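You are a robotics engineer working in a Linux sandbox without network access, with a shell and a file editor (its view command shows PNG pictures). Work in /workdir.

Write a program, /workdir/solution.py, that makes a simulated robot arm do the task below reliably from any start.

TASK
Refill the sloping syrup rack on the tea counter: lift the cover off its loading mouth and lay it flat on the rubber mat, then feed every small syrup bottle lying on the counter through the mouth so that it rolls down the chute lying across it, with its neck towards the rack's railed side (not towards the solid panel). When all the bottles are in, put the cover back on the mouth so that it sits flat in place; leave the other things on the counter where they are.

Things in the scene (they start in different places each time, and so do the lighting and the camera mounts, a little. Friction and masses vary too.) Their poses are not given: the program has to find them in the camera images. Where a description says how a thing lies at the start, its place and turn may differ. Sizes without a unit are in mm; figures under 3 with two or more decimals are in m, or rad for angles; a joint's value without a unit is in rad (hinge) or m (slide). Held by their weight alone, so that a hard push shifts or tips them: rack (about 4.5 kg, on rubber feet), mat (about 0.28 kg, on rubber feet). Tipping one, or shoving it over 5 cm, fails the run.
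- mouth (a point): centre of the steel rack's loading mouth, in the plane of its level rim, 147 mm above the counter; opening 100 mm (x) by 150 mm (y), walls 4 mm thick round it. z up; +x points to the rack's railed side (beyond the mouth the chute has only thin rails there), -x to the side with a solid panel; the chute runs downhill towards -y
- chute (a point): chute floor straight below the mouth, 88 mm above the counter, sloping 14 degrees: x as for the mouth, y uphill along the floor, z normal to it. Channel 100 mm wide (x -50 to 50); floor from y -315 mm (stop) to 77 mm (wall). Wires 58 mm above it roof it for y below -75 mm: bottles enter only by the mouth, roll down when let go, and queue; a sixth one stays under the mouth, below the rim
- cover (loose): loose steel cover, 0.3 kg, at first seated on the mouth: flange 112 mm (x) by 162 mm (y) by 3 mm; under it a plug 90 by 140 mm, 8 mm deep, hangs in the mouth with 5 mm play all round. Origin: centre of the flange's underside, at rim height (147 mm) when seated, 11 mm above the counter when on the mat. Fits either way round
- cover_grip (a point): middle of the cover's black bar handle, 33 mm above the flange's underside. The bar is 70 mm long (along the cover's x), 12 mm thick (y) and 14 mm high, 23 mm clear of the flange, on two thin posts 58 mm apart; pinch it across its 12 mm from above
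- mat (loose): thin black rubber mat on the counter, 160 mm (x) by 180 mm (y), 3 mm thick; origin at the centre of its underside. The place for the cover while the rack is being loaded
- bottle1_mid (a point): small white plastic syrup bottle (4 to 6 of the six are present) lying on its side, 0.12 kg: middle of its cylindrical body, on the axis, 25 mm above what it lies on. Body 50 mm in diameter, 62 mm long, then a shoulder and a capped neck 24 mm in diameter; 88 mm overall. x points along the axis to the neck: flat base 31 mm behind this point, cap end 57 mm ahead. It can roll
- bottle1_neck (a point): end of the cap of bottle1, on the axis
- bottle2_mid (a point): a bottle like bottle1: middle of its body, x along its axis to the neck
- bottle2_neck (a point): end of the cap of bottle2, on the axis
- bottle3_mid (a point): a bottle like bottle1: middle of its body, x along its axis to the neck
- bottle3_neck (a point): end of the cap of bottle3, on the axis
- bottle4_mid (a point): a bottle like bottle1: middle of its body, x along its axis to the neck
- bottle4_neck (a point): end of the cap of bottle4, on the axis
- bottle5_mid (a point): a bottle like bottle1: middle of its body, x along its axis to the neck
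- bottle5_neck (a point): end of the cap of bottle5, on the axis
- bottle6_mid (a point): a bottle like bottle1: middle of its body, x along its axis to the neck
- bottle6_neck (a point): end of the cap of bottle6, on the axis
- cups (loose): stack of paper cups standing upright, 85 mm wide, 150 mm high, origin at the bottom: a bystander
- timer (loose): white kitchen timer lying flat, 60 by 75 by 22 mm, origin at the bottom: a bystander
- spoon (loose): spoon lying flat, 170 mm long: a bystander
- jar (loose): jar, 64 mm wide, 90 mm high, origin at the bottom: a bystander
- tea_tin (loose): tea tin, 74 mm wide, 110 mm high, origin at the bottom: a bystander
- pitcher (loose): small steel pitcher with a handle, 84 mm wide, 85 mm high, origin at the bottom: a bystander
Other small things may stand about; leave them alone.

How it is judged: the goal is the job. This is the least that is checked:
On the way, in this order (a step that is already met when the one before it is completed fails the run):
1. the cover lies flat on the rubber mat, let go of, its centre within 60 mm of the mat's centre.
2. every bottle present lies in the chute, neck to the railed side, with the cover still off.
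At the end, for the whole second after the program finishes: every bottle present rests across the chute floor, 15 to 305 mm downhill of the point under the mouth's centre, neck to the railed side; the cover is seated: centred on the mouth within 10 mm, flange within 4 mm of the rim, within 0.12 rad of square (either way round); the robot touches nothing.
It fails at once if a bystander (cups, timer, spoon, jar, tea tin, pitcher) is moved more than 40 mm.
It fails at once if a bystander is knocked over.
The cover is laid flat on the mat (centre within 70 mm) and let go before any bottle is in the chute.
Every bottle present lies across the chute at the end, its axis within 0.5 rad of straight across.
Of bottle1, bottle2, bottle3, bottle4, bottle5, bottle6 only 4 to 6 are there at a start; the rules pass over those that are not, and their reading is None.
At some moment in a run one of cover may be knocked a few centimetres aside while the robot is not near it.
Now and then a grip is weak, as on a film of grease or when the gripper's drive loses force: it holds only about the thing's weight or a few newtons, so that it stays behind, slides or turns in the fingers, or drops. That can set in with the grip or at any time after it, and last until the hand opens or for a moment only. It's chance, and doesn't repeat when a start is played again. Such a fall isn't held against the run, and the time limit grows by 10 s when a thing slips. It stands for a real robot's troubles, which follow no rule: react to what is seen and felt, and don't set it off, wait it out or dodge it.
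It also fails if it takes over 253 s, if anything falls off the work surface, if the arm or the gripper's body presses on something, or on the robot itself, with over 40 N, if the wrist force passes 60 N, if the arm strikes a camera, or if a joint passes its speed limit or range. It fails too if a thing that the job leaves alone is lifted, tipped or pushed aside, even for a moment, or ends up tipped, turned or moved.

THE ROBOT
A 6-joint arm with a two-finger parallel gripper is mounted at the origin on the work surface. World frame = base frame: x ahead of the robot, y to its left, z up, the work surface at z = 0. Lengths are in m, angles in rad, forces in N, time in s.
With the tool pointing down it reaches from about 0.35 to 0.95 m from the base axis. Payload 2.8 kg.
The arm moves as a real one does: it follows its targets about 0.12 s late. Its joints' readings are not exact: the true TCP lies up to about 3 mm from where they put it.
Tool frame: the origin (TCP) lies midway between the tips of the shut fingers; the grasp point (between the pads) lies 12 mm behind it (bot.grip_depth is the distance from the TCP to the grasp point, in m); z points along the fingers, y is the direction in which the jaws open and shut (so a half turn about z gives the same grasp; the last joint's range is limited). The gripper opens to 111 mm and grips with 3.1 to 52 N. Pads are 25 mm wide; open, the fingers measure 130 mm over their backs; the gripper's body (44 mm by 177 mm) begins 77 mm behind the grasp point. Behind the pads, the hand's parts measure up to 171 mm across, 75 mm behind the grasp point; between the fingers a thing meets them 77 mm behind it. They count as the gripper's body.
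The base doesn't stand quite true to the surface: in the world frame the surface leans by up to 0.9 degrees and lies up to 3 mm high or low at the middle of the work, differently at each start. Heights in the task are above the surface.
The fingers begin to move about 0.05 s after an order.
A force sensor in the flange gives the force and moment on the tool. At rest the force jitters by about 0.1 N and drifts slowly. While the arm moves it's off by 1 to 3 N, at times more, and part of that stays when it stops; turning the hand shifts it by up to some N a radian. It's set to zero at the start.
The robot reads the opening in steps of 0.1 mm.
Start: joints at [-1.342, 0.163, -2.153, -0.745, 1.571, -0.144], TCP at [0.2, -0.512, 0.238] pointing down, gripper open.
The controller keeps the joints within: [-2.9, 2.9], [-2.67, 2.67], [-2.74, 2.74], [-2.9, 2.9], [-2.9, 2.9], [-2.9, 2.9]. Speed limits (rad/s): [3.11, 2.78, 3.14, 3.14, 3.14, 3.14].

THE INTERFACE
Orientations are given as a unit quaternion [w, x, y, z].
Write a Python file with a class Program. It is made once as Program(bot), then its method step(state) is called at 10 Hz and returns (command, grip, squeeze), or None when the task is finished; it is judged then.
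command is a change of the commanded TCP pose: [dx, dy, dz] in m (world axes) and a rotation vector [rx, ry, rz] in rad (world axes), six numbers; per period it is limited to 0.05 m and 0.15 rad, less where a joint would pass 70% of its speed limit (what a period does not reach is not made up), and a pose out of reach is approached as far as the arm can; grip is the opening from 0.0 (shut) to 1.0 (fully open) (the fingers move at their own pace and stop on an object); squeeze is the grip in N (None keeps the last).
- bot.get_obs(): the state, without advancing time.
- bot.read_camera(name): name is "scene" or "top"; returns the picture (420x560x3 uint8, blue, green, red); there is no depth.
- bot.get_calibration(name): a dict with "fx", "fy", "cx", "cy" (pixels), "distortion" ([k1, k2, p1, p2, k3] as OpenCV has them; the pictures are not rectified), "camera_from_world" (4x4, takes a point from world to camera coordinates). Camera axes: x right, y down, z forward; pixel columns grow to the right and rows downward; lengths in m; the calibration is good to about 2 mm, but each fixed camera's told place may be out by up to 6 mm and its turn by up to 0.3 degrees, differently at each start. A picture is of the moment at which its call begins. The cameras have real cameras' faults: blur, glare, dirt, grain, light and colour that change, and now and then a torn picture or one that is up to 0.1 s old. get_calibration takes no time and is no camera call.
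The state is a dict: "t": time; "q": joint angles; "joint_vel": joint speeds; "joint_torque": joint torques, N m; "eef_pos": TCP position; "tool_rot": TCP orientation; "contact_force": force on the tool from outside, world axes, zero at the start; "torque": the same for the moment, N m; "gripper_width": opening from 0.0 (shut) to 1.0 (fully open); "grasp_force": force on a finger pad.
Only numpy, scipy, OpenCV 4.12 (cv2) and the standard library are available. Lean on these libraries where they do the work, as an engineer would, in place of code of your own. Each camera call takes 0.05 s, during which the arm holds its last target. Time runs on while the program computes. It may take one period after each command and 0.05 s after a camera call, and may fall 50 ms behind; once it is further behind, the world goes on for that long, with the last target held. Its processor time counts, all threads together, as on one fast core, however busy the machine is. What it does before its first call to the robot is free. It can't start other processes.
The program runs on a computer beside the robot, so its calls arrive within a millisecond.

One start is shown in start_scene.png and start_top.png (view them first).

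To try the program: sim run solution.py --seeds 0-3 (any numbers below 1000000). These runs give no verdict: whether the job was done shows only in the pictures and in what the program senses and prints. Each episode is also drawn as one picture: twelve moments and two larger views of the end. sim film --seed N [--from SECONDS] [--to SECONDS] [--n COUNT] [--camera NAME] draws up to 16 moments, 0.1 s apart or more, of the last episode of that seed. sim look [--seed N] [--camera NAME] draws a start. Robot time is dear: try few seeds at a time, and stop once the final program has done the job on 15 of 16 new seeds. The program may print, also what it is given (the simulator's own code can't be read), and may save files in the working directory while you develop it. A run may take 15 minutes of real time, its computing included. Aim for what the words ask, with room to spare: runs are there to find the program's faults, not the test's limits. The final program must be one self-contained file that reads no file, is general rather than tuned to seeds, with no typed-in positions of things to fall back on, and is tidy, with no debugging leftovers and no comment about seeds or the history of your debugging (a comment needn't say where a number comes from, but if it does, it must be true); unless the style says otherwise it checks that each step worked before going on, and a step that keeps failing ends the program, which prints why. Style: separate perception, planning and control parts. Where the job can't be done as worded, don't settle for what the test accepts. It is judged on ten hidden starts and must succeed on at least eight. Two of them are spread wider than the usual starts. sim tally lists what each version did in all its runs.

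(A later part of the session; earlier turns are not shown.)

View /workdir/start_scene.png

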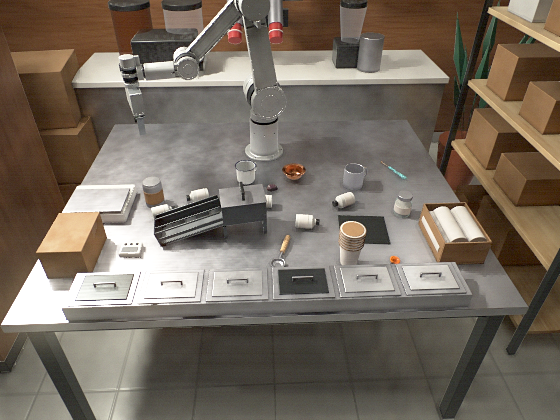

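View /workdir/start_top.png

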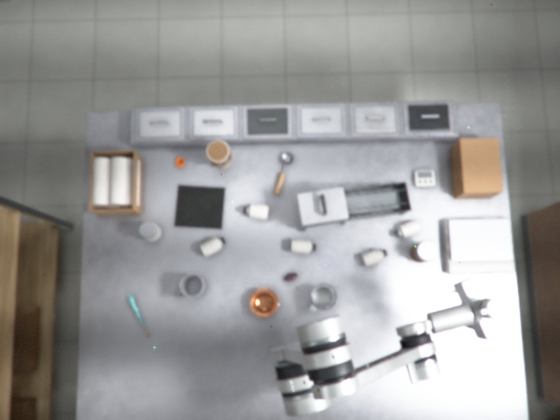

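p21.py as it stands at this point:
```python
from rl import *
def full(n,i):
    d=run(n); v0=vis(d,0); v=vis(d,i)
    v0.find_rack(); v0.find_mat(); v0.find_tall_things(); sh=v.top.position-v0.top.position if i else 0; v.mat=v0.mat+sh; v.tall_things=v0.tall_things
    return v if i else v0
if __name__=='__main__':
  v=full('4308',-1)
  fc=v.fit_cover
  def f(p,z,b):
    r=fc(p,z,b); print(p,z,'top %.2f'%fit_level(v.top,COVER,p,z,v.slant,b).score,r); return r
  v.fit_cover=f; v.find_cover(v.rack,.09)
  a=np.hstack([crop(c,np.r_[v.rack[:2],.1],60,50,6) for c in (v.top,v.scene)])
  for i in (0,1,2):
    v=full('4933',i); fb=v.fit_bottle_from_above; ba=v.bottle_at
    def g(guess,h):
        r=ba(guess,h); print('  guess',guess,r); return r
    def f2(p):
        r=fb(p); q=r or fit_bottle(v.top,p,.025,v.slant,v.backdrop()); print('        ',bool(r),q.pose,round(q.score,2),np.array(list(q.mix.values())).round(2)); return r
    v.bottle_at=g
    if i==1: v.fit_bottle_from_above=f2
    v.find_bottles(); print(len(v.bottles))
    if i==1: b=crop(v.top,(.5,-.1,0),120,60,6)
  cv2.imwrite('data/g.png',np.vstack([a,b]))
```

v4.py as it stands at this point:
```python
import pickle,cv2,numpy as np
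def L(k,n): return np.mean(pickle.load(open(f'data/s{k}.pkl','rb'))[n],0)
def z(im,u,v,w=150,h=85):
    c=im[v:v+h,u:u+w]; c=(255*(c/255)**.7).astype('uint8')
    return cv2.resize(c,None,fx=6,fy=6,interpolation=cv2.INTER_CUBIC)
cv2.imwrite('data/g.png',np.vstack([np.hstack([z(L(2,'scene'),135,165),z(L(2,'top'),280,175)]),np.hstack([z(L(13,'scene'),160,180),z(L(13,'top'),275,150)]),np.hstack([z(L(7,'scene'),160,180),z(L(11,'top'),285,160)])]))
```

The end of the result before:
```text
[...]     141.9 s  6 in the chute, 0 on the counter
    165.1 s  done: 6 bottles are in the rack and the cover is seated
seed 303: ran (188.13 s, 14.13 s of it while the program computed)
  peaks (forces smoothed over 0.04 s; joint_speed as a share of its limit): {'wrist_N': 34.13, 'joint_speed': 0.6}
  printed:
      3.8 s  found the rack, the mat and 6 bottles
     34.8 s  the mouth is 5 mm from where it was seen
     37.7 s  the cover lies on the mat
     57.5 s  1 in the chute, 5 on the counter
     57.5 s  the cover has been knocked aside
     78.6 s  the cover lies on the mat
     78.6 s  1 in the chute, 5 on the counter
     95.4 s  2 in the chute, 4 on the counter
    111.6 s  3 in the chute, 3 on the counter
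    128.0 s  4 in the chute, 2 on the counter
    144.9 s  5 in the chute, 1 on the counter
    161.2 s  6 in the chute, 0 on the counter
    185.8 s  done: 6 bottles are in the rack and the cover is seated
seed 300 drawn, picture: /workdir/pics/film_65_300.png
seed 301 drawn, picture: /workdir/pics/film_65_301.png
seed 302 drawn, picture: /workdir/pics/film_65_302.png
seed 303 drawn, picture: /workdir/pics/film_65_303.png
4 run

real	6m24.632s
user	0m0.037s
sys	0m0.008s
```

```bash
cd /workdir && cat > ends.py <<'E'
import cv2,sys,glob,numpy as np,os
rows=[]
for s in sys.argv[1:]:
    f=max(glob.glob(f'pics/film_*_{s}.png'),key=os.path.getmtime); im=cv2.imread(f)
    a=cv2.resize(im[790:1010,100:540],None,fx=2,fy=2,interpolation=cv2.INTER_CUBIC); b=cv2.resize(im[830:1050,680:1120],None,fx=2,fy=2,interpolation=cv2.INTER_CUBIC)
    r=np.hstack([a,b]); cv2.putText(r,s,(5,25),0,.9,(0,255,255),2); rows.append(r)
cv2.imwrite('data/g.png',np.vstack(rows))
E
python ends.py 300 301 302 303; sim film --seed 300 --from 113 --to 142 --n 16 --camera scene
```

View /workdir/data/g.png

```text
picture: /workdir/pics/part_1_300.png
```

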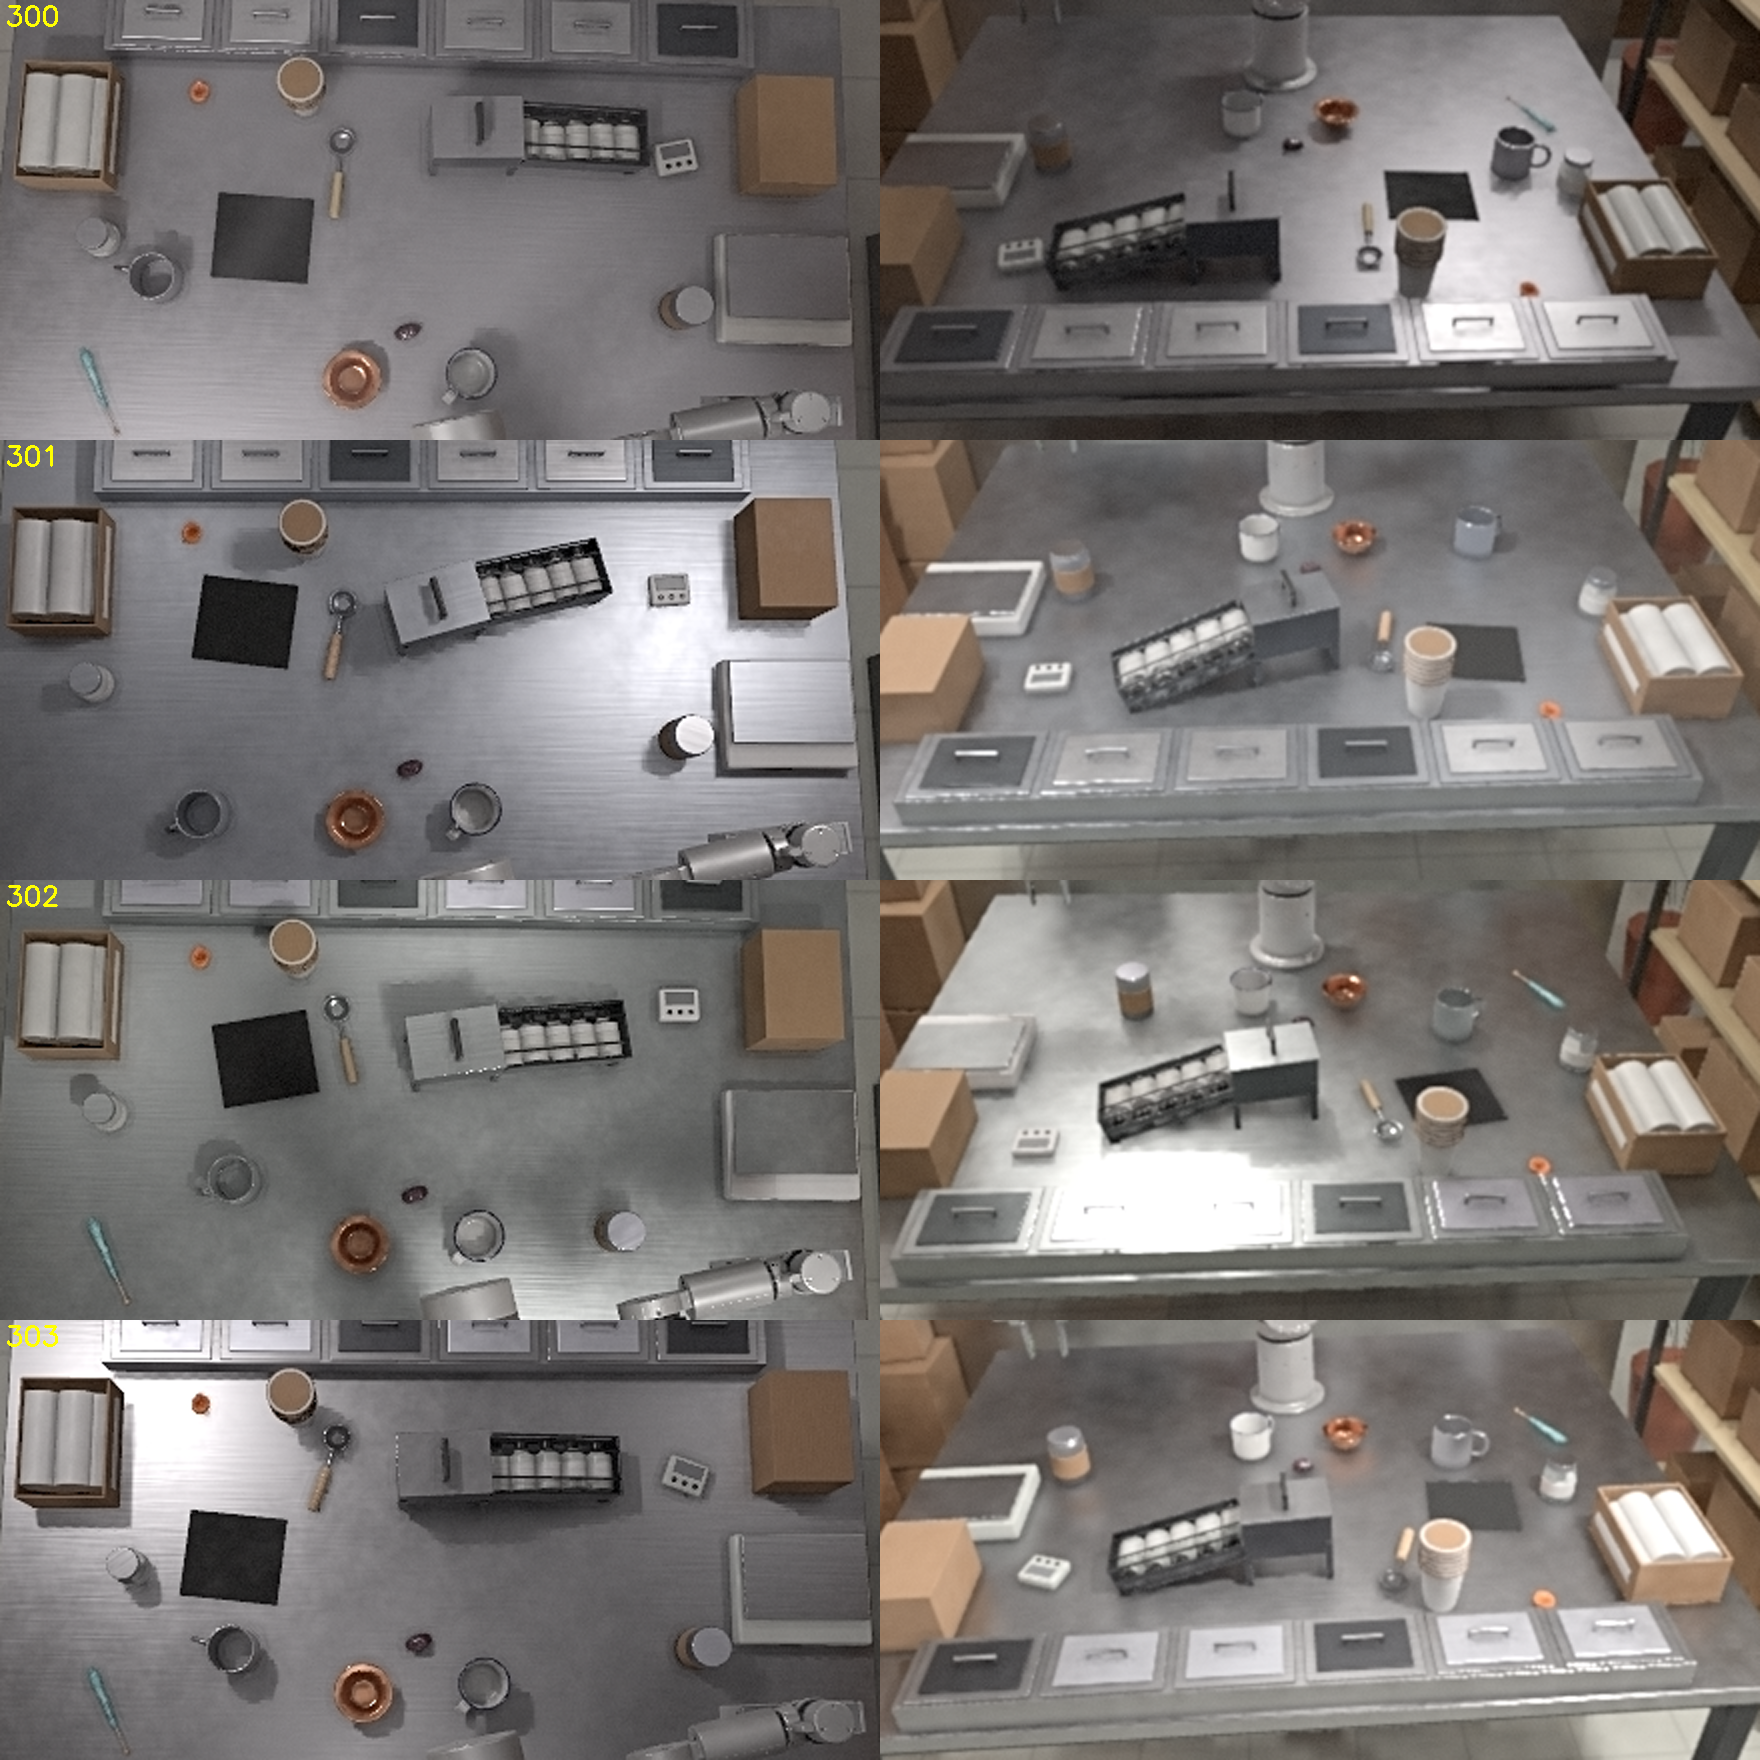

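```bash
cd /workdir && sim film --seed 300 --from 114 --to 124 --n 6 --camera scene; sim look --seed 301 --camera top;  sim look --seed 300 --camera top; ls -t pics | head -4
```

View /workdir/pics/part_1_300.png

```text
picture: /workdir/pics/part_2_300.png
picture: /workdir/pics/look_2.png
picture: /workdir/pics/look_3.png
look_3.png
look_2.png
part_2_300.png
part_1_300.png
```

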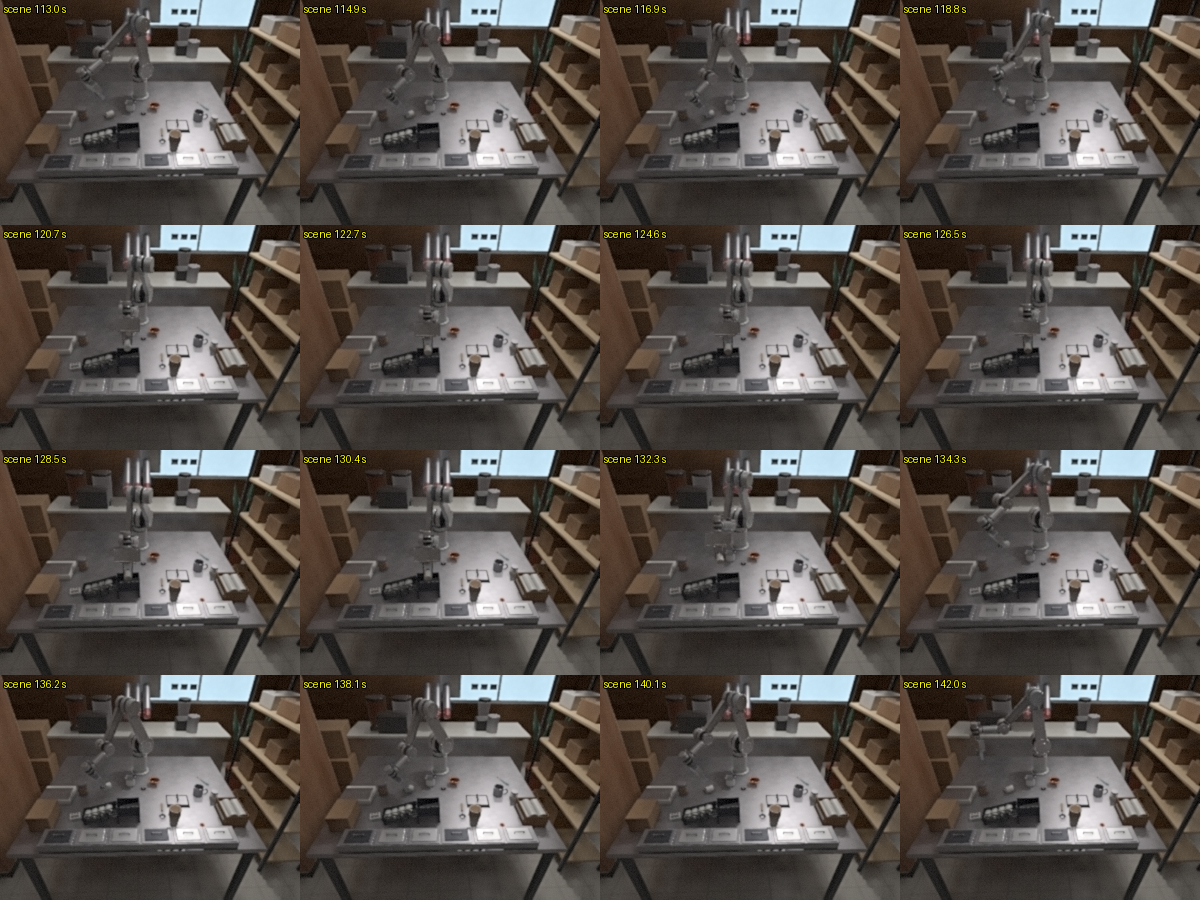

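```bash
cd /workdir && cat grab.py; time sim run dev.py --seeds 300 | cut -c1-170
```

View /workdir/pics/look_2.png

```text
import numpy as np, cv2, pickle, time, os
class Program:
    def __init__(s,bot):
        s.bot=bot
    def step(s,st):
        b=s.bot
        d={'st':st}
        for n in('top','scene'):
            d[n]=[b.read_camera(n) for _ in range(5)]
            d['cal_'+n]=b.get_calibration(n)
        k=100000+int(abs(d['cal_top']['camera_from_world'][0][3])*1e7)%100000
        pickle.dump(d,open('/workdir/data/s%d.pkl'%k,'wb'))
        if k==0: print(st,d['cal_top'],d['cal_scene'],[a for a in dir(b) if a[0]!='_'])
        return None
seed 300: ran (177.26 s, 13.76 s of it while the program computed)
  peaks (forces smoothed over 0.04 s; joint_speed as a share of its limit): {'wrist_N': 41.43, 'joint_speed': 0.65}
  printed:
    id 3406
           set_rack (array([ 0.6753, -0.0831,  0.0401]),)
      4.5 s  found the rack, the mat and 5 bottles
           find_cover (array([ 0.6756, -0.0825,  0.0489]), 0.1465, 0.03)
           feel t=11.6 [ 1.7471 -0.0953 19.0622] [-3.6 -0.3 15.2] lever [-1. 48.]
           feel t=19.8 [ 0.865   0.2904 17.2013] [-14.1  -6.5  33.5] lever [-0. -1.]
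     36.0 s  the mouth is 2 mm from where it was seen
           set_rack (array([ 0.6772, -0.0817,  0.0417]),)
           find_cover (array([ 0.49  ,  0.2989, -0.054 ]), 0.0141, 0.033)
     38.8 s  the cover lies on the mat
           chute (0, 0) [0. 0. 0. 0. 0. 0.] [0. 0. 0. 0. 0. 0.]
           move 0.00 [0.3193 0.2988 2.1306] [0.    0.    0.    0.    0.003 0.074 0.   ] None
           cap ratio 0.20 88
           feel t=55.9 [ 2.4039 -1.2887  8.7736] [-6.9 -3.2 26.6] lever [-0. -7.]
           chute (2, 0) [ 0.98  0.75 -0.   -0.    0.01  0.  ] [ 0.73  0.13  0.01 -0.   -0.   -0.01]
     59.5 s  1 in the chute, 4 on the counter
           move 0.00 [ 0.4847 -0.2552 -0.4136] [0.    0.    0.    0.    0.003 0.074 0.   ] None
           cap ratio 0.24 82
           feel t=71.5 [ 1.1878 -0.2869 13.7553] [-2.9 -3.2 14.6] lever [9. 5.]
           chute (2, 0) [ 2.21  0.88  0.18 -0.02  0.01 -0.01] [ 0.6   0.66  0.   -0.    0.02 -0.01]
     75.0 s  2 in the chute, 3 on the counter
           move 0.00 [ 0.4201 -0.3482  1.6955] [0.    0.    0.    0.    0.003 0.074 0.   ] None
           cap ratio 0.18 93
           feel t=88.5 [ 2.0385 -0.7568 10.384 ] [-5.1 -4.7 21.6] lever [11.  3.]
           chute (3, 0) [ 2.15  1.13  0.91 -0.09 -0.01 -0.01] [ 0.67  0.64  0.8  -0.04  0.01  0.  ]
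     92.0 s  3 in the chute, 2 on the counter
           move 0.11 [ 0.5312  0.0159 -1.9703] [0.    0.    0.122 0.    0.003 0.074 0.   ] None
           cap ratio 0.22 77
           feel t=105.6 [ 1.318  -0.8574  6.8852] [-4.2 -2.9 18.2] lever [-3. -4.]
           chute (4, 0) [ 2.11  1.1   0.91  1.03 -0.04 -0.02] [ 0.67  0.64  0.79  0.77 -0.03 -0.01]
    109.2 s  4 in the chute, 1 on the counter
           move 1.41 [ 0.3508 -0.2614  2.214 ] [ 0.     1.     0.    -0.524 -0.01   0.074  0.   ] None
           cap ratio 0.69 104
    119.0 s  the bottle in the hand is the wrong way round
    119.0 s  laying the bottle back
           feel t=126.5 [ 1.5042 -1.6703  2.4451] [-7.3  6.5 43. ] lever [-50.  75.]
           chute (4, 0) [ 2.12  1.12  0.92  1.03 -0.04 -0.02] [ 0.68  0.65  0.79  0.78 -0.03 -0.01]
    129.7 s  4 in the chute, 1 on the counter
           move 0.00 [ 0.3462 -0.255  -0.9672] [0.    0.    0.    0.    0.003 0.074 0.   ] None
           cap ratio 0.20 82
           feel t=143.9 [ 1.5645 -0.2751  7.1488] [-4.6 -3.2 19.7] lever [-2. -1.]
           chute (5, 0) [ 2.12  1.11  0.91  1.03  0.81 -0.06] [ 0.68  0.63  0.78  0.78  0.61 -0.04]
           chute (5, 0) [ 2.09  1.04  0.84  0.95  0.74 -0.08] [ 0.66  0.58  0.73  0.73  0.57 -0.05]
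    153.3 s  5 in the chute, 0 on the counter
           chute (5, 0) [ 2.09  1.04  0.84  0.95  0.74 -0.08] [ 0.66  0.58  0.73  0.73  0.57 -0.05]
           find_cover (array([ 0.4902,  0.2991, -0.0524]), 0.0146, 0.039)
           feel t=161.6 [ 1.4538  0.2597 15.6169] [-12.6  -5.8  30.7] lever [-6. 10.]
           feel t=169.5 [ 1.0227 -0.8685  7.0458] [-2.4  0.9 12.6] lever [-4. 19.]
           feel t=171.8 [ 1.726  -1.0057  9.0542] [-3.2  1.4 16.4] lever [-7. 23.]
           find_cover (array([ 0.6783, -0.083 ,  0.0515]), 0.1453, 0.058)
    174.9 s  done: 5 bottles are in the rack and the cover is seated
seed 300 drawn, picture: /workdir/pics/film_66_300.png
1 run

real	4m37.844s
user	0m0.045s
sys	0m0.004s
```

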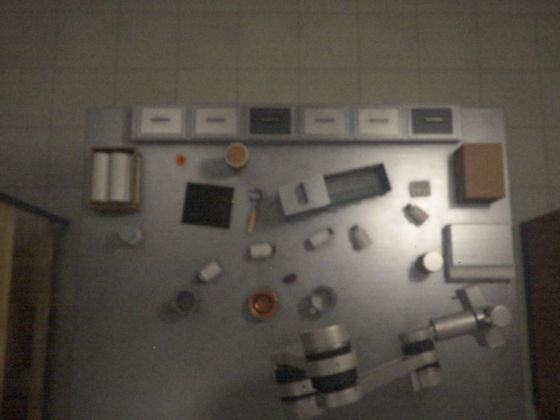

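```bash
cd /workdir && export OMP_NUM_THREADS=1 && sim run grab.py --seeds 301 | head -1; ls data/s1?????.pkl; cat > p24.py <<'E'
from p21 import *
T=[]
for n in '3406 4308 9134 5683 0566 4095 8410 4933 4904'.split():
    d=run(n); v=vis(d,-1); o=[]
    for m0,y,im,p in d['held']:
        c=v.scene; c.colour=im.astype('f'); c.grey=c.colour.mean(2); c.position=p; g=smooth(c.grey,.7); R=[]
        for dd in ((0,0,0),(0,.003,0),(0,-.003,0),(.005,0,0),(-.005,0,0),(0,0,.003),(0,0,-.003)):
            m=m0+dd
            def at(P): return map_coordinates(g,c.project(m+np.array(P)@turn(y).T).T[::-1],order=1)
            l,t,r,b=c.window(m+.05*heading(y),15); bl=np.percentile(g[t:b,l:r],5)
            cap=np.percentile(at(list(product([.046],(-.004,0,.004),(-.004,0,.004)))),30)
            sh=max(np.median(at(list(product([.036],(s*.016,s*.019),(-.002,.002,.006))))) for s in (1,-1))
            R.append((cap-bl)/(sh-bl))
        o.append('%.2f(%.2f-%.2f)/%.0f'%(R[0],min(R),max(R),sh-bl))
        if n=='3406': T.append(crop(c,m0,30,30,4))
    print(n,*o)
d=run('3406'); print([round(l['t']) for l in d['looks']])
for i in (0,1,5,6):
    v=full('3406',i); b=np.array([.3508,-.2614,2.214]); T+= [crop(v.top,np.r_[b[:2],.025],20,20,6)]+([crop(v.scene,np.r_[b[:2],.025],20,20,6)] if i<2 else [])
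    hidden = v.scene.silhouette(v.placed_rack(RACK), 2) | v.behind_tall_things()
    for p in (b,np.array([.3462,-.255,-.967])):
        f=fit_bottle(v.top,p,.025,v.slant,v.backdrop()); s=fit_bottle(v.scene,f.pose,.025,v.slant,v.backdrop(),hidden)
        print(i,f.pose,round(f.score,2),looks_like_bottle(f.mix),np.array(list(f.mix.values())).round(2),Match(v.scene,level(BOTTLE,p,.025),hidden,margin=1).visible,round(s.score,2),np.array(list(s.mix.values())).round(2))
    v.find_bottles(); print(v.bottles)
cv2.imwrite('data/g.png',tile(T,6))
E
python p24.py
```

View /workdir/data/g.png

```text
seed 301: ran (1.8 s)
data/s177213.pkl
3406 0.26(0.22-0.35)/75 0.25(0.23-0.35)/77 0.22(0.19-0.34)/77 0.23(0.22-0.30)/70 0.98(0.87-1.01)/71 0.23(0.21-0.34)/74
4308 0.82(0.81-0.85)/43 0.34(0.33-0.37)/36 1.13(0.90-1.19)/47 0.32(0.30-0.36)/39 0.43(0.35-0.68)/41
9134 1.00(1.00-1.00)/210 0.24(0.23-0.28)/203 0.24(0.19-0.31)/207 0.21(0.18-0.27)/205 0.21(0.21-0.25)/201 0.28(0.22-0.32)/204
5683 0.16(0.15-0.19)/192 0.15(0.14-0.16)/190 0.20(0.16-0.22)/210 0.19(0.14-0.22)/210 0.17(0.15-0.21)/204
0566 0.04(0.02-0.05)/70 0.03(0.03-0.04)/71
4095 0.23(0.21-0.31)/68 0.27(0.21-0.38)/78 0.17(0.14-0.21)/57 0.17(0.16-0.20)/67 0.23(0.22-0.26)/58 0.23(0.23-0.24)/60
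8410 0.08(0.05-0.12)/117 0.05(0.04-0.07)/102 0.05(0.03-0.11)/118 0.09(0.09-0.11)/108 0.10(0.06-0.20)/133
4933 0.20(0.20-0.28)/81 0.25(0.23-0.28)/86 0.31(0.27-0.36)/72 0.25(0.22-0.29)/68 0.33(0.32-0.35)/76 0.29(0.27-0.34)/72
4904 0.17(0.17-0.19)/208 0.25(0.22-0.27)/217 0.15(0.15-0.18)/197 0.17(0.17-0.19)/201
[0, 39, 60, 75, 92, 109, 130, 148, 153, 175]
0 [ 0.3487 -0.2612  2.2235] 0.78 True [-0.25 -0.14  0.1  -0.09  0.44  0.04 -0.12] 1.0 0.66 [-0.48  0.31 -0.02 -0.07  0.71  0.03 -0.05]
0 [ 0.3491 -0.2576 -0.8622] 0.85 True [-0.23 -0.16 -0.41  0.01  0.53 -0.04 -0.41] 1.0 0.72 [-0.74  0.4  -0.57 -0.2   0.65 -0.12 -0.65]
[array([0.3163, 0.297 , 2.1281]), array([ 0.483 , -0.2554, -0.4242]), array([ 0.5296,  0.0145, -1.9768]), array([ 0.3495, -0.258 , -0.8561]), array([ 0.4163, -0.3498,  1.67  ])]
1 [ 0.35   -0.2622  2.1945] 0.77 True [-0.22 -0.15  0.17 -0.12  0.45  0.07 -0.15] 1.0 0.62 [-0.32  0.28 -0.12 -0.13  0.77 -0.04 -0.08]
1 [ 0.3489 -0.2529 -0.9203] 0.79 True [-0.2  -0.12 -0.1  -0.06  0.5  -0.05 -0.4 ] 1.0 0.71 [-0.72  0.45 -0.6  -0.23  0.67 -0.11 -0.6 ]
[array([0.3191, 0.2986, 2.1229]), array([ 0.4846, -0.2552, -0.4132]), array([ 0.531 ,  0.016 , -1.9657]), array([ 0.42  , -0.3481,  1.6925]), array([ 0.3517, -0.2566, -0.8966])]
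5 [ 0.3506 -0.2609  2.2097] 0.79 True [-0.29 -0.14  0.13 -0.09  0.45  0.07 -0.14] 1.0 0.78 [-0.2   0.32 -0.07 -0.11  0.75  0.02 -0.09]
5 [ 0.3498 -0.2538 -0.9003] 0.91 True [-0.12 -0.14 -0.25 -0.05  0.56 -0.04 -0.51] 1.0 0.91 [-0.32  0.49 -0.54 -0.1   0.63 -0.08 -0.51]
[array([ 0.3506, -0.2559, -0.8836])]
6 [ 0.3469 -0.2602  2.1474] 0.78 True [-0.3  -0.14  0.02 -0.    0.47  0.07 -0.12] 1.0 0.78 [-0.19  0.37 -0.07 -0.11  0.68  0.04 -0.11]
6 [ 0.3459 -0.2546 -0.9655] 0.92 True [-0.16 -0.17 -0.2  -0.08  0.58 -0.05 -0.52] 1.0 0.9 [-0.31  0.53 -0.51 -0.12  0.59 -0.09 -0.47]
[array([ 0.3458, -0.2548, -0.9651])]
```

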